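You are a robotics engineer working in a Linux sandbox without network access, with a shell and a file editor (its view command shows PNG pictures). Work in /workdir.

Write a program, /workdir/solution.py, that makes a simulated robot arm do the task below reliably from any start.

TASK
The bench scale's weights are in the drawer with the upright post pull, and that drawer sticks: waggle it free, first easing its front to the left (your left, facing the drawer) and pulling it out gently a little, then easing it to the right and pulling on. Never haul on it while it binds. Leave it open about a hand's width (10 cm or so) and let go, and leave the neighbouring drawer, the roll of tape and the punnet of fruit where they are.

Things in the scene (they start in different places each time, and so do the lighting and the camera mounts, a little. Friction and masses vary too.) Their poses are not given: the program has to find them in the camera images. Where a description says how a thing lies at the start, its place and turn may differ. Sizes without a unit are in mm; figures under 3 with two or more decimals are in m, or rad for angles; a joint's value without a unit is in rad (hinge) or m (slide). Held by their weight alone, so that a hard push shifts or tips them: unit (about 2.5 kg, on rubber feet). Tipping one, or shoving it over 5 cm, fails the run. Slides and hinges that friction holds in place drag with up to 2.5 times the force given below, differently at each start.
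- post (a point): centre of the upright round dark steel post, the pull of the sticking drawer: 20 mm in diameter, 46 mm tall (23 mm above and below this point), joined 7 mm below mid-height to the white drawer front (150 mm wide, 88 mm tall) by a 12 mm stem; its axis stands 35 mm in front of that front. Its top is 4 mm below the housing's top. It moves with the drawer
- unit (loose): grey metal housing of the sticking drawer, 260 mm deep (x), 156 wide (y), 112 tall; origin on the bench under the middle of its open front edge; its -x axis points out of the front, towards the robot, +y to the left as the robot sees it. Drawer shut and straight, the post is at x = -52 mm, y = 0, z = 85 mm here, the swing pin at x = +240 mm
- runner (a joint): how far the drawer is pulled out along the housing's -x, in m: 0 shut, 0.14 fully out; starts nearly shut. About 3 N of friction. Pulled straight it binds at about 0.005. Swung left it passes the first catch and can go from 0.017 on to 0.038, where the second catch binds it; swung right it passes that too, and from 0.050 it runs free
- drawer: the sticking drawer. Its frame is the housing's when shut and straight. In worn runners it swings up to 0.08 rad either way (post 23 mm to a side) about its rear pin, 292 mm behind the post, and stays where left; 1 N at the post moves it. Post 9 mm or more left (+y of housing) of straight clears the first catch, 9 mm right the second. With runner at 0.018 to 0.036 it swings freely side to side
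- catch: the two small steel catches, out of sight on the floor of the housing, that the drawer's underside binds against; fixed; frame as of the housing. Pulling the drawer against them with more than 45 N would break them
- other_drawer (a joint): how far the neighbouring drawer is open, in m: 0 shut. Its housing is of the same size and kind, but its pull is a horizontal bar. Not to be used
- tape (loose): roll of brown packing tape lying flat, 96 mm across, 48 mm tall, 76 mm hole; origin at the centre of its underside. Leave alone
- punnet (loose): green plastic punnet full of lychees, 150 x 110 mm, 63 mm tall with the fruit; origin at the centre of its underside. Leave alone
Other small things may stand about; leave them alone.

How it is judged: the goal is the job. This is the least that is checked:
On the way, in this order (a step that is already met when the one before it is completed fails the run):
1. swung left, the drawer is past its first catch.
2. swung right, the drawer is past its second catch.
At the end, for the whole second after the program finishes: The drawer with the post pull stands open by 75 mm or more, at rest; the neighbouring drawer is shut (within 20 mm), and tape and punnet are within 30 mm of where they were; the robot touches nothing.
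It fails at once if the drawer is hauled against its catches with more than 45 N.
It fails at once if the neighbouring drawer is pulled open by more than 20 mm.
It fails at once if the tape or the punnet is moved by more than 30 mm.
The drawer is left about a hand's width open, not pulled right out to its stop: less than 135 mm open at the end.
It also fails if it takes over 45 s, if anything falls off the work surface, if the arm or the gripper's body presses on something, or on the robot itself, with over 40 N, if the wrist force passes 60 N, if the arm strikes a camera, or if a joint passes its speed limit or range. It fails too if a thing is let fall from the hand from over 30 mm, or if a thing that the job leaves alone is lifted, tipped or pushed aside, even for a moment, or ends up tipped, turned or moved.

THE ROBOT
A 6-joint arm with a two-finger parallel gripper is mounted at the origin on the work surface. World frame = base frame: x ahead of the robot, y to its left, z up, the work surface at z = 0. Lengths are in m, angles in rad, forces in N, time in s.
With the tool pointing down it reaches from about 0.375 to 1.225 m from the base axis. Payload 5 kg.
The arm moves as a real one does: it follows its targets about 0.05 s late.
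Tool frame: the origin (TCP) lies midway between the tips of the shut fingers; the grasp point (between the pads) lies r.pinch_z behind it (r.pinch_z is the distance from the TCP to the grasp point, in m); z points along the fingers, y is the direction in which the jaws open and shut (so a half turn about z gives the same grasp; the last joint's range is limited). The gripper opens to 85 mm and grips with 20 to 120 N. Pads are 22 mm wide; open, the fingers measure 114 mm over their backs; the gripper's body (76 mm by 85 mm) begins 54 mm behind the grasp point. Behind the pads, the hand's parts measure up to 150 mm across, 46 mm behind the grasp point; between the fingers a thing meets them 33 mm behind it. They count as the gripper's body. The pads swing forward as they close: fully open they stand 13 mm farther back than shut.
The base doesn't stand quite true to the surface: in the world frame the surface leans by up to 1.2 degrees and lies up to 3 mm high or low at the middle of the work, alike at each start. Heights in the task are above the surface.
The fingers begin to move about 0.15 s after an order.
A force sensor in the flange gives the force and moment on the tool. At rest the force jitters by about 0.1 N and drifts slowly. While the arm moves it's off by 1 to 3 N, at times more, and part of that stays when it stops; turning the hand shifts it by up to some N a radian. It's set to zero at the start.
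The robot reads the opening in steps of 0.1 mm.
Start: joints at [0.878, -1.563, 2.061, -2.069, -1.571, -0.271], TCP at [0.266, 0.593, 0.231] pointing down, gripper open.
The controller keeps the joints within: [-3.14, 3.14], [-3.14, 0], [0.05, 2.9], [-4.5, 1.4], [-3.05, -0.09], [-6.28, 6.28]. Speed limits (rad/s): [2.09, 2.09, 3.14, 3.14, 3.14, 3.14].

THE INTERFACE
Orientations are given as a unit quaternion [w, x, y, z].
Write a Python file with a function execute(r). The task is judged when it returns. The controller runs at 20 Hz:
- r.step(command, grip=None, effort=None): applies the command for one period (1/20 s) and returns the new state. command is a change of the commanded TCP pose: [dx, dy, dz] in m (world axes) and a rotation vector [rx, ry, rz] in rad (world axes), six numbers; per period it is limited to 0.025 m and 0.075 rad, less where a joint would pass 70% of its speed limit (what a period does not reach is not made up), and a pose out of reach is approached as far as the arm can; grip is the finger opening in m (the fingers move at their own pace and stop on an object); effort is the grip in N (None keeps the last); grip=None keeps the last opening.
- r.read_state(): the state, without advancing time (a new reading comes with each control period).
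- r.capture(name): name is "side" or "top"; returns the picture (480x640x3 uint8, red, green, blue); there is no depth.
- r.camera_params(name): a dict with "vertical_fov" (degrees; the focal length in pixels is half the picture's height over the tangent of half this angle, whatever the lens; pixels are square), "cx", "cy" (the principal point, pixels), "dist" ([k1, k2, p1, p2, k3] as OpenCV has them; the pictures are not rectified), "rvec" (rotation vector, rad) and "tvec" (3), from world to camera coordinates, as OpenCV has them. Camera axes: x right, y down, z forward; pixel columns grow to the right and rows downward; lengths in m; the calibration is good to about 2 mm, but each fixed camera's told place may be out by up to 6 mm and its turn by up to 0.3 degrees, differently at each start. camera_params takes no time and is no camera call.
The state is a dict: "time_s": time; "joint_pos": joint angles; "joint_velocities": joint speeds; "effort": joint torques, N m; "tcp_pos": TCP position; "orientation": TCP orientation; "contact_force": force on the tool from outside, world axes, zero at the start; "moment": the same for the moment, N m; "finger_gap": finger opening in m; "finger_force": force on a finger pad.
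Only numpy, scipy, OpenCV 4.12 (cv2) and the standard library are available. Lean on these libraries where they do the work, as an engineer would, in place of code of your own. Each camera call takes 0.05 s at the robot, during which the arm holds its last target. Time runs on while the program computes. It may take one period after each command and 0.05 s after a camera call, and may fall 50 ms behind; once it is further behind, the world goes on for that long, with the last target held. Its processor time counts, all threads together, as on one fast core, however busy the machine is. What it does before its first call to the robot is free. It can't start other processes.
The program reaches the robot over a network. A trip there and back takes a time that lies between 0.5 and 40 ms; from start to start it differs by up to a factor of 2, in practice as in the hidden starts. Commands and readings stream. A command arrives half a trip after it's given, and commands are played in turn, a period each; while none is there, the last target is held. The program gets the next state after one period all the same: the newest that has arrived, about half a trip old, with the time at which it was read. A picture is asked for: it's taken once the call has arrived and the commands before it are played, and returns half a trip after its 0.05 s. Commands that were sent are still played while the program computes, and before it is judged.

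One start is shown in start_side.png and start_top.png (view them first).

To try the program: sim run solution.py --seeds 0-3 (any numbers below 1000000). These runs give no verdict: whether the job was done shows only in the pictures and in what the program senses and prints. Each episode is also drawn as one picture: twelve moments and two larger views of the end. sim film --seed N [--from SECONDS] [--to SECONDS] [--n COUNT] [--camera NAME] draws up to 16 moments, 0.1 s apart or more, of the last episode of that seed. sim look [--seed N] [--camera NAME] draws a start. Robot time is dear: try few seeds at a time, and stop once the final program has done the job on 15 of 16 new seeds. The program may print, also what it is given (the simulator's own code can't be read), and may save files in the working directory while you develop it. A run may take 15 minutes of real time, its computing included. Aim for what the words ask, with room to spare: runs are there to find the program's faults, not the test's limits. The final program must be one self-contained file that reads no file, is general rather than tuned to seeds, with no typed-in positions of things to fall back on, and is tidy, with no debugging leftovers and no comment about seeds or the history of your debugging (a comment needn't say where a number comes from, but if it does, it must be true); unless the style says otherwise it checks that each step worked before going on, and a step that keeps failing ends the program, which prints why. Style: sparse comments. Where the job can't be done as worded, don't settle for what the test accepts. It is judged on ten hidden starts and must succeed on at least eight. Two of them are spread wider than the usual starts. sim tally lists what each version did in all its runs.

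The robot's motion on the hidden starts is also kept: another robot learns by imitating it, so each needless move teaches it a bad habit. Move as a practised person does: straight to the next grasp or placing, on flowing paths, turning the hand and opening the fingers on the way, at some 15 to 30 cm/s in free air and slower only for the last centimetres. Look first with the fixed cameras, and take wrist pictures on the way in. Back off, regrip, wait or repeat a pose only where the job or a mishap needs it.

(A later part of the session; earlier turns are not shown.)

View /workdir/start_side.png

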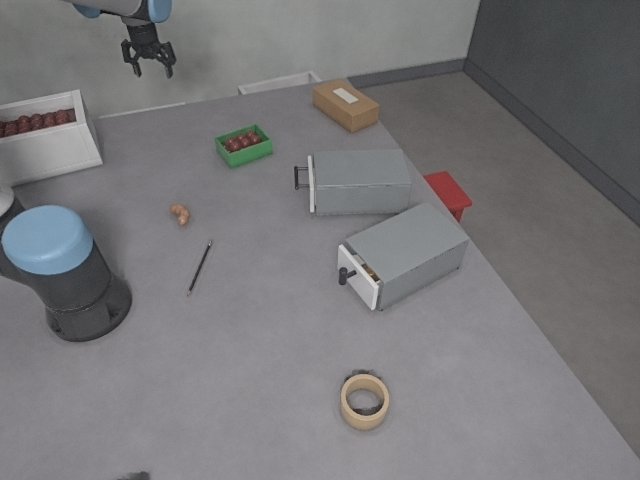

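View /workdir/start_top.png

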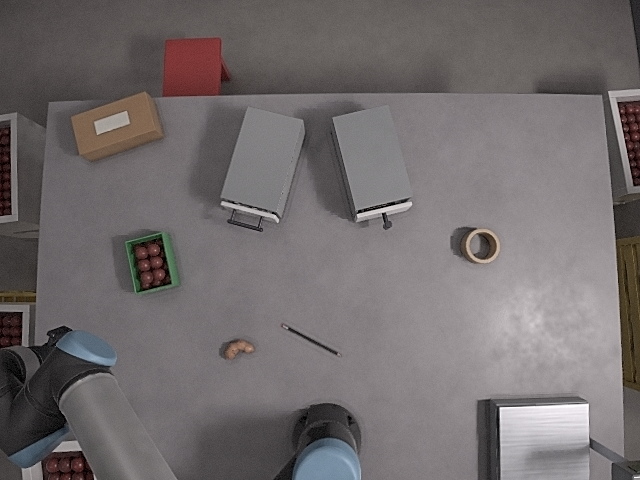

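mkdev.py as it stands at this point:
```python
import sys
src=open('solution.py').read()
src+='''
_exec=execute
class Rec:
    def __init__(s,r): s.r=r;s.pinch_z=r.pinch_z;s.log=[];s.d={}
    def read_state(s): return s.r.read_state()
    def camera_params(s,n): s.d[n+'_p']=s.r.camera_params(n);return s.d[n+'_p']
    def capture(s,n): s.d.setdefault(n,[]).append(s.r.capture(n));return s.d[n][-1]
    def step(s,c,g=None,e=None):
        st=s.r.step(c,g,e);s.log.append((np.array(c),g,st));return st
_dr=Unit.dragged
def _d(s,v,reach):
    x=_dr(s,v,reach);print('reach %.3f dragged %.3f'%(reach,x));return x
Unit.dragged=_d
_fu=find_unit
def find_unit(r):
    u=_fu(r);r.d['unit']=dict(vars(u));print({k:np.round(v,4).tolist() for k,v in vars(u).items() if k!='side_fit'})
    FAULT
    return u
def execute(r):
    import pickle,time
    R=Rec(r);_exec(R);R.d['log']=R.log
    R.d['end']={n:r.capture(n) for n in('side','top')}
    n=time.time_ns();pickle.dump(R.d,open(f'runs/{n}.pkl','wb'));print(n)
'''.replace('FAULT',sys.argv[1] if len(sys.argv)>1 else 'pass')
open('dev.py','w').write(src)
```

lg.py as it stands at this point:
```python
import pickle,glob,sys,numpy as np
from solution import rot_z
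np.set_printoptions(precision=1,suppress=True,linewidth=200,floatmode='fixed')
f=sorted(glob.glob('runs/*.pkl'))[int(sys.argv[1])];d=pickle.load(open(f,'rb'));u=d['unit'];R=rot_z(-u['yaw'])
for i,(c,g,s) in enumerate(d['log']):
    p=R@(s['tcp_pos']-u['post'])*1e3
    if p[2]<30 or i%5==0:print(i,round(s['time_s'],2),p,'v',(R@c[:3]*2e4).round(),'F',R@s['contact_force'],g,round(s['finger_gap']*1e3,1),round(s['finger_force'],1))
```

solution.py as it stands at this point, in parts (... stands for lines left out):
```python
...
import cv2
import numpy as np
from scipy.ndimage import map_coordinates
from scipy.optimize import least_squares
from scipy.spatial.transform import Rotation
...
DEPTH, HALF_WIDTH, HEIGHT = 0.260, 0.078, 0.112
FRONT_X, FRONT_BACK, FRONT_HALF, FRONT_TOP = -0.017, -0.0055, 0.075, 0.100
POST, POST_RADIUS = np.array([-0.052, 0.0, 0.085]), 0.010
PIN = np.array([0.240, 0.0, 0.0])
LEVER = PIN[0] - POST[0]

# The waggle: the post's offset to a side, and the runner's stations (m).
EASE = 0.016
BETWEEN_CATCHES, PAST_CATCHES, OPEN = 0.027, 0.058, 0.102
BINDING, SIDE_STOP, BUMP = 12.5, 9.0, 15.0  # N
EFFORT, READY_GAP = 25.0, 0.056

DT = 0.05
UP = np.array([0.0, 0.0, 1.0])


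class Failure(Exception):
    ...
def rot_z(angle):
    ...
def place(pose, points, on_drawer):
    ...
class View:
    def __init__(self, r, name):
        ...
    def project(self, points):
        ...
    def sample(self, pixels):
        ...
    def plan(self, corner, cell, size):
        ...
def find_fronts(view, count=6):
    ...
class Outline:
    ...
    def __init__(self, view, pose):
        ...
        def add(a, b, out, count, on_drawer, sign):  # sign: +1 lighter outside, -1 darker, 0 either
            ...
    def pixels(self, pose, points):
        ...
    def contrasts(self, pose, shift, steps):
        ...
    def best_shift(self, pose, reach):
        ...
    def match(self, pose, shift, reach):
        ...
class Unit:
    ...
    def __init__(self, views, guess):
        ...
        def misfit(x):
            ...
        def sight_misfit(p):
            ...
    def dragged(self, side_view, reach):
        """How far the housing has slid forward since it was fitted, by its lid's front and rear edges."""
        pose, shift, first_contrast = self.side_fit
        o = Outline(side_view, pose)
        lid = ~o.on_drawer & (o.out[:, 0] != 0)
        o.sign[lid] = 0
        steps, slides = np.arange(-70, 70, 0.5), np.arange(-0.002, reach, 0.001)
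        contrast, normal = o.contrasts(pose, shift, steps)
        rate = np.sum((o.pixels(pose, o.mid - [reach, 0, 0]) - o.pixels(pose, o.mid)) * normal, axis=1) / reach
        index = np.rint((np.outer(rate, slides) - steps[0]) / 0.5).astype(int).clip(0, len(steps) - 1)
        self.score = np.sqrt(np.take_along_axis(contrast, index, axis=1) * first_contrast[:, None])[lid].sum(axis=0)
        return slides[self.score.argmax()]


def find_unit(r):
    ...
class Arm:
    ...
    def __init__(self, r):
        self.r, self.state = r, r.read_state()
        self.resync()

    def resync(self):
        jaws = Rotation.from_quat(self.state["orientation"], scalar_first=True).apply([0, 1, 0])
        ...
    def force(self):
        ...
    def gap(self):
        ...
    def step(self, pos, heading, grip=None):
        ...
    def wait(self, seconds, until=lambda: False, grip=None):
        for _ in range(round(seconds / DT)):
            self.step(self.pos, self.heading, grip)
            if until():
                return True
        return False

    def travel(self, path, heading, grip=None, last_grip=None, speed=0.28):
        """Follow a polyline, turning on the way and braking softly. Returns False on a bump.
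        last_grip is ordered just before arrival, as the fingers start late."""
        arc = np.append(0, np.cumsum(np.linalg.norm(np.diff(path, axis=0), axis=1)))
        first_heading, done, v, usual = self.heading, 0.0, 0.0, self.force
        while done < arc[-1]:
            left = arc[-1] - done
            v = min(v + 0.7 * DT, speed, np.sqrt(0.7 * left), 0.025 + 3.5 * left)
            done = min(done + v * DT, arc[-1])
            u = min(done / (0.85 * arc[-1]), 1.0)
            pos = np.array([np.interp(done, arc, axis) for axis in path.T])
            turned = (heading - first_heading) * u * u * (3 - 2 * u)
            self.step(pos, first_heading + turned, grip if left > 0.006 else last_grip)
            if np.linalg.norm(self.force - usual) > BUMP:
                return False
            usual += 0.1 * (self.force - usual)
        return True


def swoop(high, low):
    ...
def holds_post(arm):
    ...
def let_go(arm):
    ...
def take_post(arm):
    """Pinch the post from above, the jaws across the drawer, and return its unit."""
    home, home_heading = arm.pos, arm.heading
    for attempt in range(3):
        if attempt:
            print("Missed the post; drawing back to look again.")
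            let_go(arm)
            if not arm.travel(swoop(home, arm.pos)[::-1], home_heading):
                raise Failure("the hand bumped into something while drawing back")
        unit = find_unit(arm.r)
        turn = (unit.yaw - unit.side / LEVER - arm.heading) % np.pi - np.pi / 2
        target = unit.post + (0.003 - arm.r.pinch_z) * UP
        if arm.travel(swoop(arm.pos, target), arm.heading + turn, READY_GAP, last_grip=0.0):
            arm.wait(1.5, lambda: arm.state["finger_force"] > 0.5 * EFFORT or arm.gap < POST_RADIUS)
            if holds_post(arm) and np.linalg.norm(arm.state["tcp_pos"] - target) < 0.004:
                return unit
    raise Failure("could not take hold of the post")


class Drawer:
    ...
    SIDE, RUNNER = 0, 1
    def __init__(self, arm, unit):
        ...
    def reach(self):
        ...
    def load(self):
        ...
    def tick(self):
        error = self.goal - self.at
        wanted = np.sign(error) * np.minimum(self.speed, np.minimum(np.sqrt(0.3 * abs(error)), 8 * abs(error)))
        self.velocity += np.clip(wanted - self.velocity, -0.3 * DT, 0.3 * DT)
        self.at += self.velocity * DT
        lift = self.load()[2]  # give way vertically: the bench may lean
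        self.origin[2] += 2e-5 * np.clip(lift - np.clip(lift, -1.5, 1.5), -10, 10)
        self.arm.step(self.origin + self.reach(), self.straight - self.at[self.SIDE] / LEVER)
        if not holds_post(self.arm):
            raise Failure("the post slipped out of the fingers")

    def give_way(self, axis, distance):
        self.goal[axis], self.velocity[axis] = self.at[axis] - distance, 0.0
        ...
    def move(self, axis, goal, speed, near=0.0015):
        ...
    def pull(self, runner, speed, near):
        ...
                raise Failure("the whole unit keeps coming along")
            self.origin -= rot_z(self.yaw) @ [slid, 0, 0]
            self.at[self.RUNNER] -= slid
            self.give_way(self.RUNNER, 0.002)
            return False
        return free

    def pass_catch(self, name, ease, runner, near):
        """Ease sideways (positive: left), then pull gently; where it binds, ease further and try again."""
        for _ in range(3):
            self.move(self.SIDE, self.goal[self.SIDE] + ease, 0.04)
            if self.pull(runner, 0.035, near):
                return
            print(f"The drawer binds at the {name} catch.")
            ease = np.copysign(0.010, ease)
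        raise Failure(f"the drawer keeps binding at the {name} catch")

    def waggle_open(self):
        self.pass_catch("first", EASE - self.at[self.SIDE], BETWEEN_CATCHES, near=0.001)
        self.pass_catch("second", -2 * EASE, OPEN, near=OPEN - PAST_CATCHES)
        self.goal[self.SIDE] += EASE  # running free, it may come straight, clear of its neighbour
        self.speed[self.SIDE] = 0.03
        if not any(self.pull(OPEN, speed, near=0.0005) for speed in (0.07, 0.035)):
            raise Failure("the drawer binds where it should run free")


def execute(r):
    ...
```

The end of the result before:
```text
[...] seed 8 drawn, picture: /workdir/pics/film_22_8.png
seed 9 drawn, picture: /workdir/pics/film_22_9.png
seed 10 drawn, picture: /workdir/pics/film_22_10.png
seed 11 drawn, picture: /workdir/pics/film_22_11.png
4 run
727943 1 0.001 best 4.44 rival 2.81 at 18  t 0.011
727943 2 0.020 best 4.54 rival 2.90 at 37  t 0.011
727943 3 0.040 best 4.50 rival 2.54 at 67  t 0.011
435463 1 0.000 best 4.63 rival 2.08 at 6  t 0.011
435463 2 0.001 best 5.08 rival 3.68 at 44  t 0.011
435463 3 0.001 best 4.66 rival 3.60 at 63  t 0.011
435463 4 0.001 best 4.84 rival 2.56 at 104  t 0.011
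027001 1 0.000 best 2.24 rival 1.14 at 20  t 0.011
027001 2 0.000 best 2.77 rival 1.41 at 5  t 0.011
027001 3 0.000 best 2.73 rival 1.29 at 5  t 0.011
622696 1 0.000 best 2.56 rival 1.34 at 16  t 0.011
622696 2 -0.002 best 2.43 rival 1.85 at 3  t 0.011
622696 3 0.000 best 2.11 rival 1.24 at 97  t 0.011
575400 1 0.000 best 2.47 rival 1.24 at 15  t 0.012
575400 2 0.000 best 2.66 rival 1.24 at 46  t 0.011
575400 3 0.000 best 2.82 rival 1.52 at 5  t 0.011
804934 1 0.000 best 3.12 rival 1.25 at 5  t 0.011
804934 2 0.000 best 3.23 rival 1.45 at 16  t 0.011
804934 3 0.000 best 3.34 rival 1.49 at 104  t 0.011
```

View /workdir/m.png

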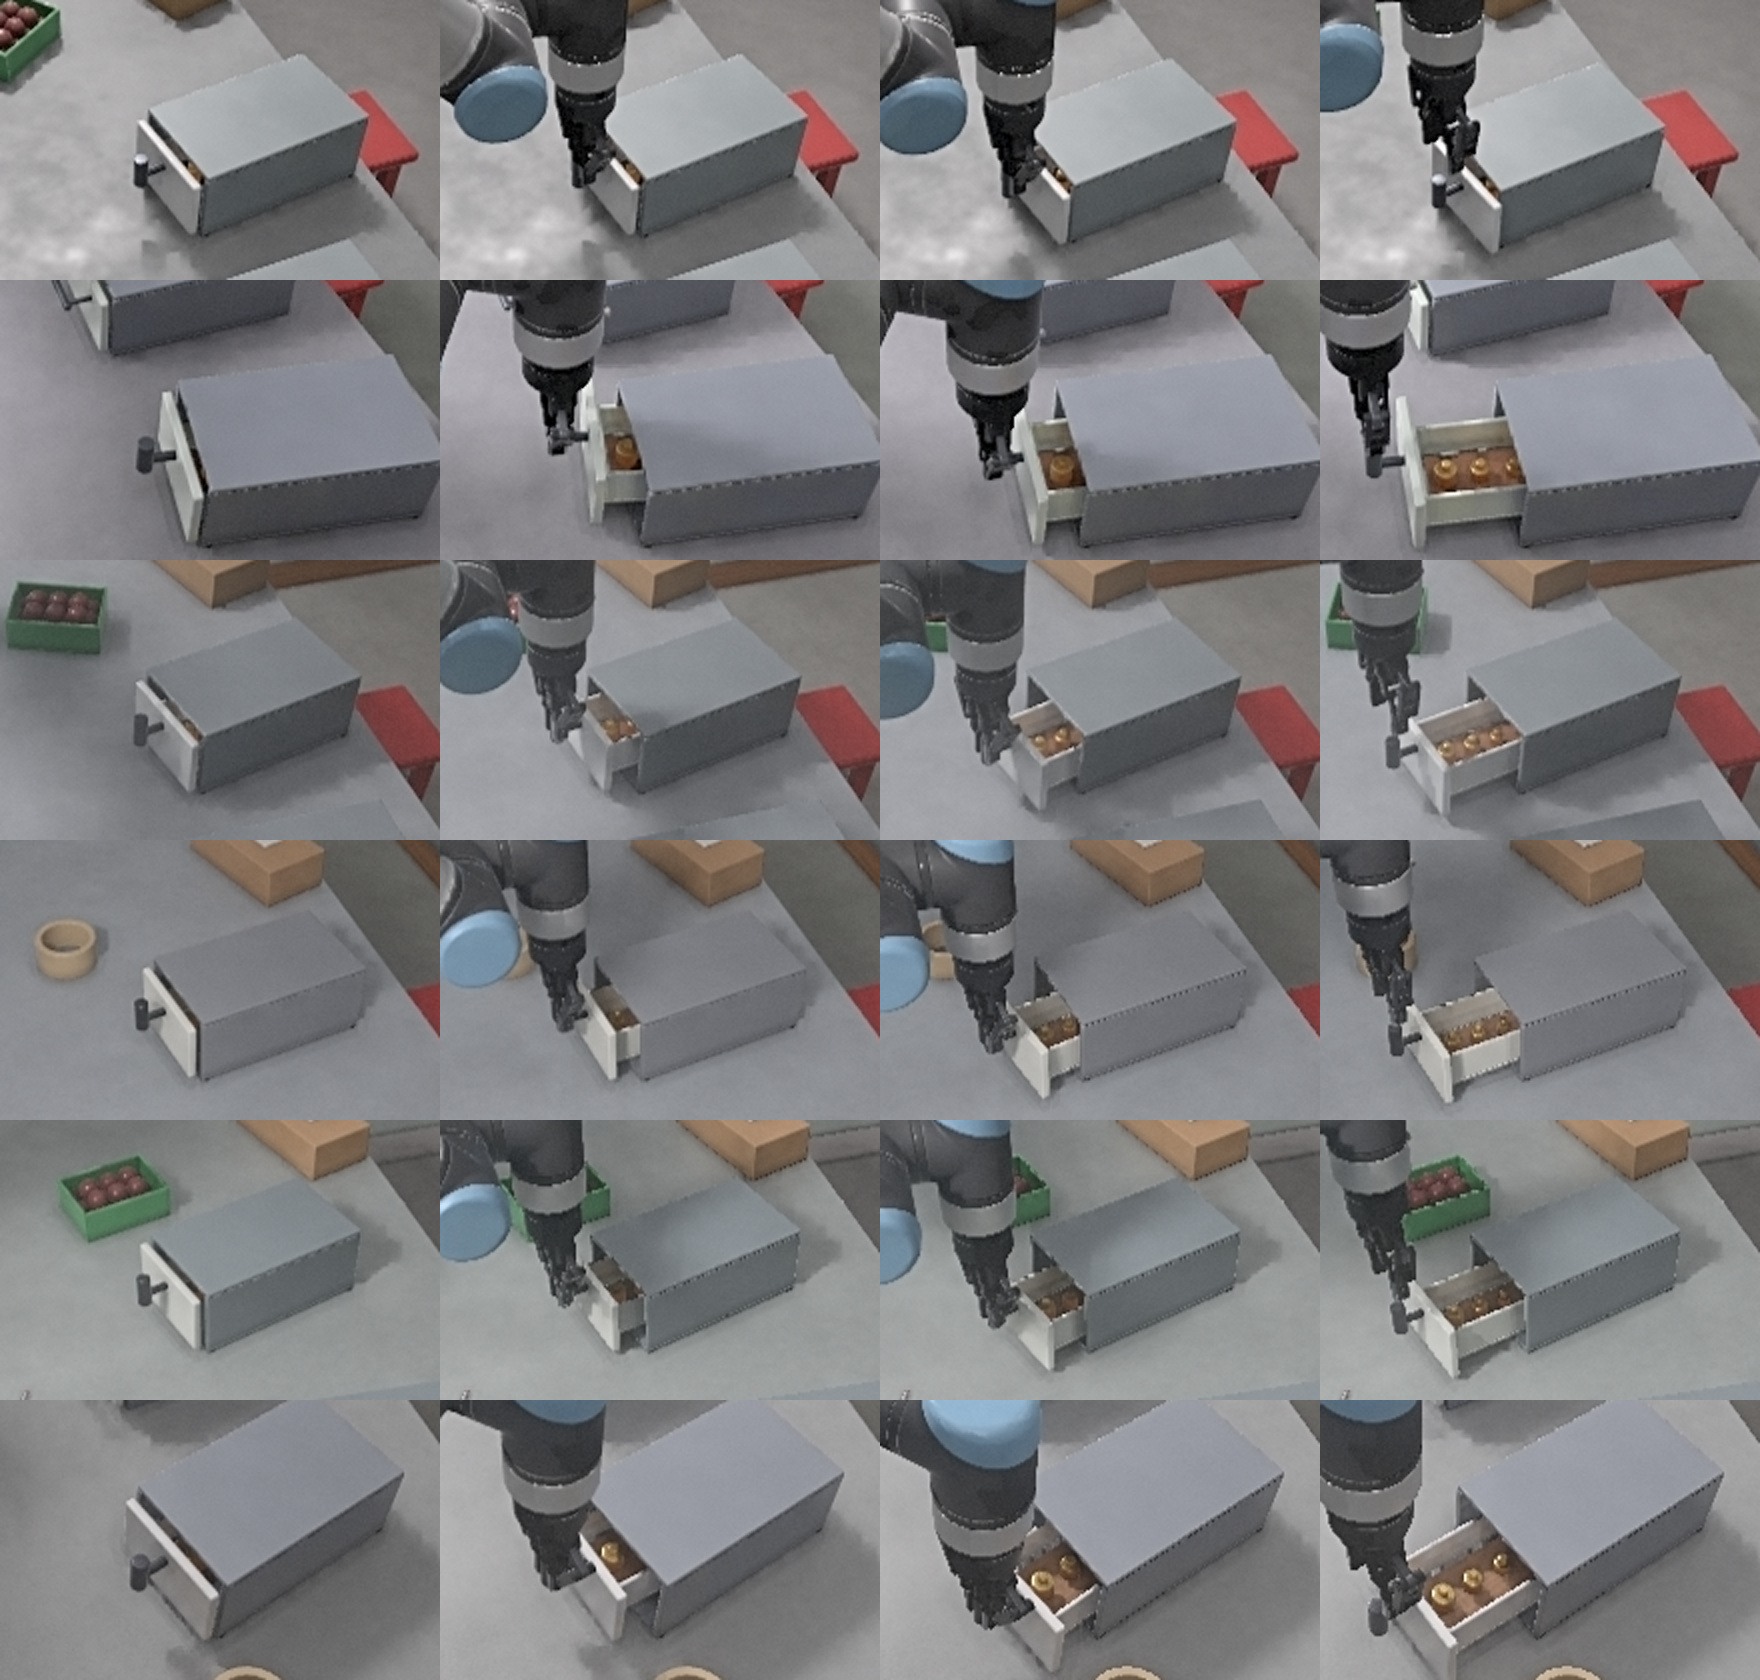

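```bash
cd /workdir; python3 lg.py 0 | awk '$1>66' | head -90; python3 lg.py 1 | awk '$1>82' | head -90
```

```text
67 3.95 [ -0.0   0.0 -15.8] v [0.0 0.0 0.0] F [-1.6 -0.7  1.2] None 30.3 0.0
68 4.0 [ -0.0   0.0 -15.7] v [0.0 0.0 0.0] F [-1.6 -0.6  1.2] None 22.8 0.2
69 4.05 [ -0.0  -0.0 -15.7] v [0.0 0.0 0.0] F [-2.1 -1.2  1.4] None 19.1 27.6
70 4.1 [ -0.0  -0.1 -15.7] v [ -1.0 -12.0   0.0] F [-1.9 -0.4  1.2] None 19.1 27.6
71 4.15 [ -0.1  -0.4 -15.7] v [-15.0  -7.0   0.0] F [ 0.1 -0.5  0.3] None 19.1 27.6
72 4.2 [ -0.5  -0.9 -15.6] v [-30.0  -4.0   0.0] F [ 2.8 -0.3 -0.1] None 19.1 27.5
73 4.25 [ -1.6  -1.2 -15.5] v [-35.0  -3.0   0.0] F [ 3.6 -0.2 -0.8] None 19.1 27.5
74 4.3 [ -3.3  -1.4 -15.5] v [-35.0  -2.0  -0.0] F [10.4 -0.2 -3.8] None 19.1 27.3
75 4.35 [ -4.6  -1.5 -15.4] v [15.0 -1.0 -1.0] F [ 4.2 -1.0 -1.7] None 19.1 27.4
76 4.4 [ -4.8  -1.5 -15.5] v [26.0 -1.0 -1.0] F [-0.4 -0.6  1.3] None 19.1 27.6
77 4.45 [ -4.2  -1.4 -15.8] v [16.0 -0.0  0.0] F [-4.3  0.0  2.0] None 19.1 27.7
78 4.5 [ -3.5  -1.4 -15.9] v [ 9.0 -0.0  0.0] F [-4.6  0.7  2.4] None 19.1 27.7
79 4.55 [ -3.0  -1.5 -16.0] v [ 6.0 -0.0  0.0] F [-4.6  0.0  2.4] None 19.1 27.7
80 4.67 [ -2.5  -1.6 -16.0] v [  3.0 -15.0   0.0] F [-4.7  0.5  2.6] None 19.1 27.7
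81 4.72 [ -2.5  -2.1 -16.0] v [  1.0 -30.0   0.0] F [-4.2  0.2  2.8] None 19.1 27.7
82 4.77 [ -2.4  -3.4 -16.0] v [ -1.0 -40.0   0.0] F [-4.2  0.7  1.6] None 19.1 27.7
83 4.82 [ -2.4  -5.2 -16.0] v [ -1.0 -40.0   0.0] F [-3.3  0.8  1.4] None 19.1 27.7
84 4.87 [ -2.4  -7.2 -15.9] v [ -0.0 -30.0   0.0] F [-3.2 -0.4  1.1] None 19.1 27.7
85 4.92 [ -2.3  -8.8 -15.9] v [ -0.0 -18.0   0.0] F [-2.9 -1.0  0.5] None 19.1 27.7
86 4.97 [ -2.4  -9.9 -15.9] v [-15.0 -11.0   0.0] F [-0.7 -0.6 -0.2] None 19.1 27.6
87 5.02 [ -2.6 -10.7 -15.7] v [-30.0  -6.0  -0.0] F [ 3.6  0.6 -1.9] None 19.1 27.5
88 5.07 [ -3.8 -11.1 -15.6] v [-35.0  -4.0  -1.0] F [ 3.2 -0.1 -1.9] None 19.1 27.5
89 5.12 [ -5.3 -11.3 -15.6] v [-35.0  -2.0  -1.0] F [ 8.3 -0.5 -3.4] None 19.1 27.3
90 5.17 [ -6.9 -11.5 -15.5] v [-35.0  -1.0  -1.0] F [ 6.7 -1.0 -3.0] None 19.1 27.3
91 5.22 [ -8.7 -11.5 -15.6] v [-35.0  -1.0  -1.0] F [ 6.5 -1.0 -2.8] None 19.1 27.4
92 5.27 [-10.4 -11.6 -15.6] v [-35.0  -1.0  -1.0] F [ 7.3 -1.0 -2.0] None 19.1 27.4
93 5.32 [-12.1 -11.6 -15.6] v [-35.0  -0.0  -1.0] F [ 7.5 -0.4 -2.5] None 19.1 27.4
94 5.37 [-13.8 -11.7 -15.7] v [-35.0  -0.0  -1.0] F [ 6.7  0.0 -1.7] None 19.1 27.4
95 5.42 [-15.6 -11.7 -15.7] v [-35.0  -0.0  -1.0] F [ 6.5  0.2 -1.1] None 19.1 27.5
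96 5.47 [-17.3 -11.7 -15.7] v [-35.0  -0.0  -0.0] F [ 7.0 -1.0 -1.6] None 19.1 27.5
97 5.52 [-19.1 -11.7 -15.7] v [-35.0  -0.0  -1.0] F [ 6.4 -0.6 -1.1] None 19.1 27.5
98 5.57 [-20.8 -11.7 -15.8] v [-33.0  -0.0  -0.0] F [ 6.8 -0.2 -1.1] None 19.1 27.5
99 5.62 [-22.4 -11.7 -15.8] v [-20.0  -0.0  -0.0] F [ 6.2 -0.9 -1.0] None 19.1 27.5
100 5.67 [-23.6 -11.7 -15.8] v [-12.0  -0.0  -0.0] F [ 6.7 -1.2 -1.6] None 19.1 27.5
101 5.78 [-24.4 -11.7 -15.8] v [15.0 -0.0 -1.0] F [ 4.8 -0.9  0.2] None 19.1 27.5
102 5.83 [-24.2 -11.6 -16.0] v [10.0 -0.0  0.0] F [-1.9 -1.5  1.9] None 19.1 27.7
103 5.88 [-24.1 -11.6 -16.3] v [ 6.0 -0.0  0.0] F [-4.7 -2.3  2.3] None 19.1 27.8
104 5.93 [-23.9 -11.7 -16.4] v [  3.0 -15.0   0.0] F [-5.4 -1.1  2.4] None 19.1 27.8
105 5.98 [-23.8 -12.2 -16.4] v [  2.0 -30.0   0.0] F [-5.1  0.0  2.5] None 19.1 27.8
106 6.03 [-23.7 -13.4 -16.5] v [  1.0 -40.0   0.0] F [-5.4  0.7  2.7] None 19.1 27.8
107 6.08 [-23.6 -15.3 -16.4] v [  1.0 -40.0   0.0] F [-5.0  0.2  1.8] None 19.1 27.7
108 6.13 [-23.5 -17.2 -16.4] v [  1.0 -30.0   0.0] F [-3.8 -0.7  1.5] None 19.1 27.7
109 6.18 [-23.4 -18.9 -16.4] v [  0.0 -18.0   0.0] F [-3.0  0.1  1.2] None 19.1 27.7
110 6.23 [-23.4 -20.0 -16.3] v [-15.0 -11.0   0.0] F [ 0.1 -0.7  0.3] None 19.1 27.6
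111 6.28 [-23.6 -20.7 -16.2] v [-30.0  -6.0   0.0] F [ 4.0 -0.7 -1.2] None 19.1 27.5
112 6.33 [-24.6 -21.1 -16.0] v [-35.0  -4.0  -0.0] F [10.0 -0.1 -3.2] None 19.1 27.3
113 6.38 [-26.1 -21.3 -16.0] v [-35.0  -2.0  -1.0] F [ 7.1 -0.4 -3.1] None 19.1 27.4
114 6.43 [-27.9 -21.5 -16.0] v [-35.0  -1.0  -1.0] F [ 7.4 -0.5 -2.2] None 19.1 27.4
115 6.48 [-29.6 -21.6 -16.0] v [-35.0  -1.0  -1.0] F [ 7.0 -0.2 -1.8] None 19.1 27.4
116 6.53 [-31.3 -21.6 -16.1] v [-35.0  -1.0  -1.0] F [ 8.1 -1.3 -1.6] None 19.1 27.5
117 6.58 [-33.1 -21.7 -16.1] v [-35.0  -0.0  -1.0] F [ 7.6 -1.0 -1.9] None 19.1 27.5
118 6.63 [-34.8 -21.7 -16.1] v [-35.0  -0.0  -1.0] F [ 6.6 -0.7 -1.5] None 19.1 27.5
119 6.68 [-36.5 -21.7 -16.1] v [-35.0  -0.0  -1.0] F [ 7.4 -0.5 -2.2] None 19.1 27.5
120 6.73 [-38.3 -21.7 -16.1] v [-35.0  -0.0  -1.0] F [ 8.6 -0.7 -2.0] None 19.1 27.5
121 6.78 [-40.0 -21.7 -16.2] v [-35.0  -0.0  -1.0] F [ 8.5 -1.2 -1.8] None 19.1 27.5
122 6.83 [-41.7 -21.7 -16.2] v [-25.0  -0.0  -1.0] F [ 7.5 -1.0 -0.6] None 19.1 27.5
123 6.88 [-43.1 -21.7 -16.3] v [-15.0  -0.0  -0.0] F [ 7.5 -0.8 -0.4] None 19.1 27.5
124 6.93 [-44.0 -21.7 -16.3] v [-9.0 -0.0 -0.0] F [ 7.2 -0.7 -0.6] None 19.1 27.5
125 7.05 [-44.7 -21.7 -16.3] v [0.0 0.0 0.0] F [ 7.2 -0.8 -0.9] 0.056 19.1 27.5
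126 7.1 [-44.7 -21.7 -16.3] v [0.0 0.0 0.0] F [ 6.7 -0.6 -0.8] 0.056 19.1 27.5
127 7.15 [-44.7 -21.7 -16.3] v [0.0 0.0 0.0] F [ 6.7 -0.4 -0.4] 0.056 19.1 27.5
128 7.2 [-44.8 -21.7 -16.4] v [0.0 0.0 0.0] F [-1.2 -1.0  0.4] 0.056 22.7 0.0
129 7.25 [-45.3 -21.6 -16.7] v [0.0 0.0 0.0] F [-1.9 -0.9  0.1] 0.056 29.9 0.0
130 7.3 [-45.4 -21.5 -16.8] v [0.0 0.0 0.0] F [-1.4 -0.8  0.4] 0.056 37.4 0.0
131 7.35 [-45.5 -21.5 -16.6] v [ 0.0  0.0 35.0] F [-1.8 -0.5 -0.7] None 44.9 0.0
132 7.4 [-45.6 -21.5 -15.4] v [ 0.0  0.0 70.0] F [-1.5 -0.5 -1.2] None 52.3 0.0
133 7.45 [-45.7 -21.5 -12.4] v [  0.0   0.0 105.0] F [-1.4 -1.3 -1.9] None 55.9 0.0
134 7.5 [-45.7 -21.5  -7.6] v [  0.0   0.0 140.0] F [-1.2 -1.0 -2.1] None 56.0 0.0
135 7.55 [-45.7 -21.5  -1.0] v [  0.0   0.0 175.0] F [-1.4 -1.5 -1.2] None 56.0 0.0
136 7.6 [-45.7 -21.5   7.2] v [  0.0   0.0 175.0] F [-0.7 -1.6  0.1] None 56.0 0.0
137 7.65 [-45.5 -21.5  16.0] v [  0.0   0.0 147.0] F [-1.7 -1.7  0.1] None 56.0 0.0
138 7.7 [-45.3 -21.6  23.9] v [  0.0   0.0 122.0] F [-0.9 -0.8 -0.3] None 56.0 0.0
140 7.8 [-45.2 -21.6  35.8] v [ 0.0  0.0 83.0] F [-1.9 -0.6  0.2] None 56.0 0.0
145 8.05 [-45.3 -21.6  51.0] v [ 0.0  0.0 32.0] F [-0.9 -0.5  0.3] None 56.0 0.0
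83 4.73 [ -0.0  -0.0 -15.7] v [0.0 0.0 0.0] F [-5.6 -1.1  0.3] None 19.2 28.0
84 4.78 [ -0.0   0.2 -15.7] v [-1.0 15.0  0.0] F [-5.6 -1.9  0.1] None 19.2 28.1
85 4.83 [ -0.0   0.8 -15.7] v [-2.0 30.0  0.0] F [-5.1 -2.1  0.8] None 19.2 28.1
86 4.88 [ -0.0   2.1 -15.6] v [-2.0 40.0  0.0] F [-3.7 -2.7  0.2] None 19.2 28.1
87 4.93 [ -0.0   4.0 -15.6] v [-2.0 40.0  0.0] F [-2.9 -2.3 -0.7] None 19.2 28.0
88 4.98 [ -0.0   6.0 -15.5] v [-1.0 40.0  0.0] F [-1.5 -3.4 -0.4] None 19.2 28.0
89 5.03 [ -0.0   8.0 -15.5] v [-1.0 40.0  0.0] F [-0.9 -2.3 -0.6] None 19.2 28.0
90 5.08 [ -0.0  10.0 -15.5] v [-1.0 40.0  0.0] F [-1.7 -1.4 -1.2] None 19.2 28.0
91 5.13 [ -0.1  12.0 -15.5] v [-1.0 40.0 -0.0] F [-0.2 -1.4 -0.6] None 19.2 28.0
92 5.18 [ -0.1  14.0 -15.5] v [-0.0 40.0  0.0] F [-1.1 -1.7 -0.3] None 19.2 28.0
93 5.23 [ -0.1  16.0 -15.5] v [ 0.0 40.0  0.0] F [-0.9 -0.3 -1.3] None 19.2 28.0
94 5.28 [ -0.1  18.0 -15.5] v [ 0.0 40.0 -0.0] F [-1.3 -2.1 -1.9] None 19.2 28.0
95 5.33 [ -0.1  20.0 -15.5] v [ 1.0 40.0 -0.0] F [-1.7 -2.0 -1.3] None 19.2 28.0
96 5.38 [ -0.1  22.0 -15.5] v [ 1.0 40.0 -0.0] F [-1.3 -2.5 -1.7] None 19.2 27.9
97 5.43 [ -0.0  24.0 -15.5] v [ 1.0 40.0 -0.0] F [-1.0 -2.9 -1.7] None 19.2 28.0
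98 5.48 [  0.0  25.9 -15.5] v [ 1.0 40.0 -0.0] F [-1.4 -3.1 -1.4] None 19.2 28.1
99 5.53 [  0.1  27.8 -15.5] v [ 2.0 38.0 -0.0] F [-0.6 -3.9 -0.9] None 19.2 28.2
100 5.58 [  0.2  29.6 -15.4] v [ 1.0 23.0  0.0] F [-1.2 -4.8 -1.3] None 19.2 28.3
101 5.63 [  0.3  30.8 -15.4] v [ 1.0 14.0 -0.0] F [-1.5 -5.3 -1.3] None 19.2 28.4
102 5.68 [  0.2  31.5 -15.4] v [-15.0   8.0  -0.0] F [-1.2 -6.0 -1.7] None 19.2 28.4
103 5.73 [ -0.4  31.9 -15.4] v [-30.0   5.0  -0.0] F [-0.9 -6.0 -1.3] None 19.2 28.5
104 5.78 [ -1.7  32.0 -15.4] v [-35.0   3.0  -0.0] F [-0.2 -6.7 -1.8] None 19.2 28.5
105 5.83 [ -3.4  32.2 -15.4] v [-35.0   2.0  -0.0] F [-0.3 -6.6 -1.6] None 19.2 28.5
106 5.88 [ -5.2  32.3 -15.4] v [-35.0   1.0  -0.0] F [-1.0 -6.4 -1.9] None 19.2 28.5
107 5.93 [ -6.9  32.4 -15.4] v [-35.0   1.0  -0.0] F [-0.8 -6.1 -1.7] None 19.2 28.5
108 5.98 [ -8.7  32.4 -15.4] v [-35.0   0.0  -0.0] F [-2.1 -7.3 -1.7] None 19.2 28.5
109 6.03 [-10.4  32.4 -15.4] v [-35.0   0.0  -0.0] F [-0.5 -6.2 -0.8] None 19.2 28.4
110 6.08 [-12.2  32.5 -15.4] v [-35.0   0.0   0.0] F [ 0.5 -6.1 -1.0] None 19.2 28.5
111 6.13 [-14.0  32.5 -15.4] v [-35.0   0.0   0.0] F [-0.3 -5.5 -1.9] None 19.2 28.4
112 6.18 [-15.7  32.5 -15.4] v [-35.0   0.0  -0.0] F [-0.8 -6.2 -1.6] None 19.2 28.4
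113 6.23 [-17.4  32.5 -15.4] v [-35.0   0.0  -0.0] F [-1.1 -5.4 -1.6] None 19.2 28.5
114 6.28 [-19.2  32.5 -15.5] v [-35.0   0.0  -0.0] F [-1.1 -6.0 -2.1] None 19.2 28.5
115 6.33 [-20.9  32.5 -15.5] v [-35.0   0.0  -0.0] F [-1.4 -5.8 -2.1] None 19.2 28.5
116 6.38 [-22.7  32.5 -15.5] v [-31.0   0.0  -0.0] F [-1.4 -5.9 -1.7] None 19.2 28.5
117 6.43 [-24.2  32.5 -15.5] v [-19.0   0.0  -0.0] F [-0.9 -4.9 -1.3] None 19.2 28.4
118 6.48 [-25.2  32.5 -15.5] v [-11.0   0.0  -0.0] F [-0.5 -5.8 -1.9] None 19.2 28.4
119 6.59 [-26.0  32.4 -15.5] v [ -8.0 -15.0  -0.0] F [ 0.0 -4.3 -1.5] None 19.2 28.4
120 6.64 [-26.2  31.7 -15.5] v [ -6.0 -30.0  -0.0] F [-0.4 -3.9 -1.1] None 19.2 28.3
121 6.69 [-26.5  30.4 -15.6] v [ -4.0 -40.0   0.0] F [-1.3 -3.7 -0.2] None 19.2 28.3
122 6.74 [-26.8  28.6 -15.6] v [ -3.0 -40.0   0.0] F [-0.8 -3.2 -0.6] None 19.2 28.1
123 6.79 [-26.9  26.6 -15.6] v [ -2.0 -40.0   0.0] F [-1.4 -1.3 -1.7] None 19.2 28.0
124 6.84 [-27.1  24.7 -15.7] v [ -1.0 -40.0  -0.0] F [-2.4  0.6 -2.0] None 19.2 28.0
125 6.89 [-27.2  22.7 -15.7] v [ -1.0 -40.0  -0.0] F [-2.8  0.1 -0.8] None 19.2 27.9
126 6.94 [-27.4  20.8 -15.8] v [ -1.0 -40.0   0.0] F [-3.9  1.3  0.4] None 19.2 28.0
127 6.99 [-27.5  18.8 -15.9] v [ -0.0 -40.0   0.0] F [-4.5  0.8  0.6] None 19.2 28.0
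128 7.04 [-27.6  16.8 -15.9] v [  0.0 -40.0   0.0] F [-5.8  0.8  0.4] None 19.2 28.0
129 7.09 [-27.7  14.9 -16.0] v [  0.0 -40.0   0.0] F [-7.8  0.5  1.2] None 19.2 28.1
130 7.14 [-27.8  12.9 -16.0] v [  1.0 -40.0   0.0] F [-9.4  0.9  2.2] None 19.2 28.1
131 7.19 [-27.8  10.9 -16.1] v [  1.0 -40.0   0.0] F [-9.8  0.7  1.6] None 19.2 28.2
132 7.24 [-27.8   8.9 -16.1] v [  1.0 -40.0   0.0] F [-9.3  0.0  1.3] None 19.2 28.2
133 7.29 [-27.7   6.9 -16.1] v [  2.0 -40.0   0.0] F [-9.2 -0.5  1.9] None 19.2 28.2
134 7.34 [-27.7   5.0 -16.1] v [  1.0 -30.0   0.0] F [-9.7  0.1  2.3] None 19.2 28.2
135 7.39 [-27.6   3.5 -16.1] v [  1.0 -18.0   0.0] F [-9.2 -0.9  2.0] None 19.2 28.1
136 7.44 [-27.6   2.5 -16.0] v [-14.0 -11.0   0.0] F [-6.9  0.1  1.0] None 19.2 28.1
137 7.49 [-27.9   1.8 -15.8] v [-30.0  -6.0   0.0] F [-0.3  0.1 -0.5] None 19.2 27.9
138 7.54 [-29.0   1.4 -15.7] v [-35.0  -4.0   0.0] F [-0.8  0.0 -1.0] None 19.2 27.8
139 7.59 [-30.7   1.2 -15.7] v [-35.0  -2.0   0.0] F [-0.3 -0.0 -1.3] None 19.2 27.8
140 7.64 [-32.4   1.1 -15.7] v [-35.0  -1.0  -0.0] F [ 0.1 -0.4 -1.0] None 19.2 27.8
141 7.69 [-34.2   1.0 -15.7] v [-35.0  -1.0   0.0] F [ 0.3 -0.5 -1.2] None 19.2 27.8
142 7.74 [-36.0   1.0 -15.7] v [-35.0  -1.0   0.0] F [ 0.5 -0.6  0.2] None 19.2 27.8
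143 7.79 [-37.6   1.0 -15.6] v [-35.0  -0.0   0.0] F [ 7.4 -0.6 -2.8] None 19.2 27.6
144 7.84 [-38.8   0.9 -15.6] v [15.0 -0.0 -1.0] F [ 1.4 -0.4 -1.8] None 19.2 27.8
145 7.89 [-38.7   1.0 -15.6] v [26.0 -0.0 -0.0] F [-5.5 -0.9  1.4] None 19.2 28.1
146 7.94 [-38.1   1.0 -15.9] v [16.0 -0.0  0.0] F [-8.5 -1.5  2.4] None 19.2 28.2
147 7.99 [-37.4   1.0 -16.0] v [ 9.0 -0.0  0.0] F [-8.2 -1.1  3.1] None 19.2 28.2
148 8.04 [-36.9   1.0 -16.0] v [ 6.0 -0.0  1.0] F [-8.6 -1.5  2.5] None 19.2 28.2
149 8.16 [-36.6   0.8 -16.0] v [  4.0 -15.0   0.0] F [-8.4  0.4  2.4] None 19.2 28.2
150 8.21 [-36.5   0.2 -16.0] v [  4.0 -30.0   0.0] F [-9.1  1.1  1.9] None 19.2 28.1
151 8.26 [-36.3  -1.1 -16.0] v [  4.0 -40.0   0.0] F [-9.6  0.1  2.1] None 19.2 28.1
152 8.31 [-36.1  -3.0 -16.0] v [  4.0 -40.0   0.0] F [-9.7  0.2  2.5] None 19.2 28.1
153 8.36 [-35.9  -4.9 -16.0] v [  3.0 -30.0   0.0] F [-9.3 -0.9  1.9] None 19.2 28.1
154 8.41 [-35.7  -6.5 -16.0] v [  2.0 -18.0   0.0] F [-8.8  0.1  2.1] None 19.2 28.1
155 8.46 [-35.7  -7.5 -16.0] v [-14.0 -11.0   0.0] F [-6.4  0.1  0.6] None 19.2 28.1
156 8.51 [-36.0  -8.2 -15.8] v [-29.0  -6.0   0.0] F [ 0.2  0.1 -0.6] None 19.2 27.8
157 8.56 [-37.1  -8.6 -15.6] v [-35.0  -4.0   0.0] F [-0.3  0.2 -1.1] None 19.2 27.8
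158 8.61 [-38.7  -8.8 -15.6] v [-35.0  -2.0   0.0] F [-0.4  0.9 -1.4] None 19.2 27.8
159 8.66 [-40.5  -8.9 -15.6] v [-35.0  -1.0  -0.0] F [-0.6  0.0 -1.5] None 19.2 27.8
160 8.71 [-42.2  -8.9 -15.6] v [-35.0  -1.0  -0.0] F [ 0.1 -0.4 -1.3] None 19.2 27.8
161 8.76 [-44.0  -9.0 -15.6] v [-35.0  -1.0  -0.0] F [ 0.5  0.2 -1.3] None 19.2 27.8
162 8.81 [-45.8  -9.0 -15.6] v [-35.0  -0.0  -0.0] F [ 0.4  0.2 -0.9] None 19.2 27.8
163 8.86 [-47.5  -9.0 -15.6] v [-35.0  -0.0   0.0] F [-0.1 -0.6 -0.3] None 19.2 27.8
164 8.91 [-49.2  -9.0 -15.6] v [-35.0  -0.0   0.0] F [-0.7 -0.7 -1.4] None 19.2 27.8
165 8.96 [-51.0  -9.0 -15.6] v [-35.0  -0.0  -0.0] F [-0.6  0.0 -1.6] None 19.2 27.8
166 9.01 [-52.7  -9.0 -15.6] v [-35.0  -0.0  -0.0] F [ 0.0 -0.1 -2.0] None 19.2 27.8
167 9.06 [-54.5  -9.0 -15.6] v [-35.0  -0.0  -0.0] F [ 1.0 -0.2 -1.5] None 19.2 27.8
168 9.11 [-56.3  -9.0 -15.7] v [-35.0  -0.0  -0.0] F [ 0.3 -1.1 -1.0] None 19.2 27.8
169 9.22 [-58.6  -9.0 -15.6] v [-51.0  15.0   0.0] F [ 2.3 -1.2 -0.5] None 19.2 27.9
170 9.28 [-60.5  -8.4 -15.6] v [-68.0  30.0   0.0] F [ 0.9 -1.5 -1.6] None 19.2 27.9
171 9.32 [-63.7  -7.1 -15.6] v [-72.0  30.0  -0.0] F [ 0.4 -1.3 -0.8] None 19.2 27.9
172 9.38 [-67.3  -5.6 -15.6] v [-72.0  30.0   0.0] F [ 0.2 -3.0 -1.5] None 19.2 27.9
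```

```bash
cd /workdir; python3 - <<'E'
s=open('solution.py').read()
def rep(a,b):
    global s
    assert a in s,a
    s=s.replace(a,b)
rep('''name, ease, runner, near):
        """Ease sideways (positive: left), then pull gently; where it binds, ease further and try again."""
        for _ in range(3):
            self.move(self.SIDE, self.goal[self.SIDE] + ease, 0.04)''','''name, way, ease, runner, near):
        """Ease one way (+1 left, -1 right), then pull gently; where it binds, ease further and try again."""
        for distance in (ease, EASE_MORE, EASE_MORE):
            self.move(self.SIDE, self.goal[self.SIDE] + way * distance, 0.04)''')
rep("            ease = np.copysign(0.010, ease)\n","")
rep("EASE = 0.016","EASE, EASE_MORE = 0.016, 0.010")
rep('"first", EASE','"first", +1, EASE')
rep('"second", -2 * EASE','"second", -1, 2 * EASE')
rep("self.score = np.sqrt","score = np.sqrt");rep("slides[self.score.argmax()]","slides[score.argmax()]")
rep("last_grip=None, speed=0.28):","last_grip=None, bump=BUMP):")
rep("v + 0.7 * DT, speed,","v + 0.7 * DT, CRUISE,")
rep("usual) > BUMP","usual) > bump")
rep("EFFORT, READY_GAP = 25.0, 0.056","EFFORT, READY_GAP, CRUISE = 25.0, 0.056, 0.28  # N, m, m/s")
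rep('''            if not arm.travel(swoop(home, arm.pos)[::-1], home_heading):
                raise Failure("the hand bumped into something while drawing back")
''','''            arm.travel(swoop(home, arm.pos)[::-1], home_heading, bump=np.inf)
''')
rep('''        self.resync()

    def resync(self):
''','')
rep('''            raise Failure("the post slipped out of the fingers")
''','''            raise Failure("the post slipped out of the fingers")
        if np.linalg.norm(self.arm.state["tcp_pos"] - self.arm.pos) > 0.02:
            raise Failure("the arm cannot follow the drawer")
''')
open('solution.py','w').write(s)
E
mv runs/* old/
python3 mkdev.py "u.side+=0.016"; sim run dev.py --seeds 2-2
sed -i 's/^src=.*/src=open("solution.py").read().replace("12.5, 9.0",sys.argv[2] if len(sys.argv)>2 else "12.5, 9.0")/' mkdev.py
python3 mkdev.py "u.side+=0.016" "30.0, 9.0"; sim run dev.py --seeds 4-4
python3 mkdev.py "u.post[1]+=0.033*(len(r.log)==0)"; sim run dev.py --seeds 0-0
cat > ov.py <<'E'
import pickle,glob,cv2,numpy as np,sys
T=[]
for f in sorted(glob.glob('runs/*.pkl'))[-int(sys.argv[1]):]:
    d=pickle.load(open(f,'rb'))
    a=d['side'][0].mean(2);b=d['end']['side'].mean(2)
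    T.append(cv2.resize(np.dstack([a,a,b]).astype(np.uint8)[110:350,240:540],None,fx=1.5,fy=1.5))
cv2.imwrite('m.png',np.hstack(T))
E
python3 ov.py 3
```

View /workdir/m.png

```text
seed 2: ran (11.43 s, 0.42 s of it while the program computed)
  peaks (forces smoothed over 0.04 s; joint_speed as a share of its limit): {'wrist_N': 8.38, 'joint_speed': 0.24}
  printed:
    {'yaw': 0.147, 'side': -0.0014, 'runner': 0.0014, 'support': 0.9896, 'post_contrast': 0.4124, 'post': [0.642, 0.072, 0.0852]}
    reach 0.029 dragged 0.019
    The drawer binds at the first catch.
    reach 0.048 dragged 0.020
    reach 0.081 dragged 0.020
    reach 0.124 dragged 0.020
    The drawer is left 102 mm open.
    1799214125295044740
seed 2 drawn, picture: /workdir/pics/film_23_2.png
1 run
seed 4: ran (11.16 s, 0.39 s of it while the program computed)
  peaks (forces smoothed over 0.04 s; joint_speed as a share of its limit): {'wrist_N': 10.21, 'joint_speed': 0.24}
  printed:
    {'yaw': -0.0004, 'side': -0.0038, 'runner': 0.0014, 'support': 1.0, 'post_contrast': 0.567, 'post': [0.5724, 0.1567, 0.084]}
    reach 0.029 dragged 0.020
    The drawer binds at the first catch.
    reach 0.049 dragged 0.021
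    reach 0.082 dragged 0.020
    reach 0.125 dragged 0.020
    The drawer is left 102 mm open.
    1799214136864570971
seed 4 drawn, picture: /workdir/pics/film_24_4.png
1 run
seed 0: ran (16.47 s, 0.77 s of it while the program computed)
  peaks (forces smoothed over 0.04 s; joint_speed as a share of its limit): {'wrist_N': 18.44, 'joint_speed': 0.26}
  printed:
    {'yaw': 0.165, 'side': -0.002, 'runner': 0.0004, 'support': 0.8438, 'post_contrast': 0.567, 'post': [0.5681, 0.1006, 0.0829]}
    Missed the post; drawing back to look again.
    {'yaw': 0.1653, 'side': -0.002, 'runner': 0.0015, 'support': 0.8438, 'post_contrast': 0.5594, 'post': [0.5679, 0.1006, 0.0829]}
    reach 0.029 dragged 0.000
    reach 0.062 dragged 0.000
    reach 0.105 dragged 0.000
    The drawer is left 102 mm open.
    1799214152981468620
seed 0 drawn, picture: /workdir/pics/film_25_0.png
1 run
```

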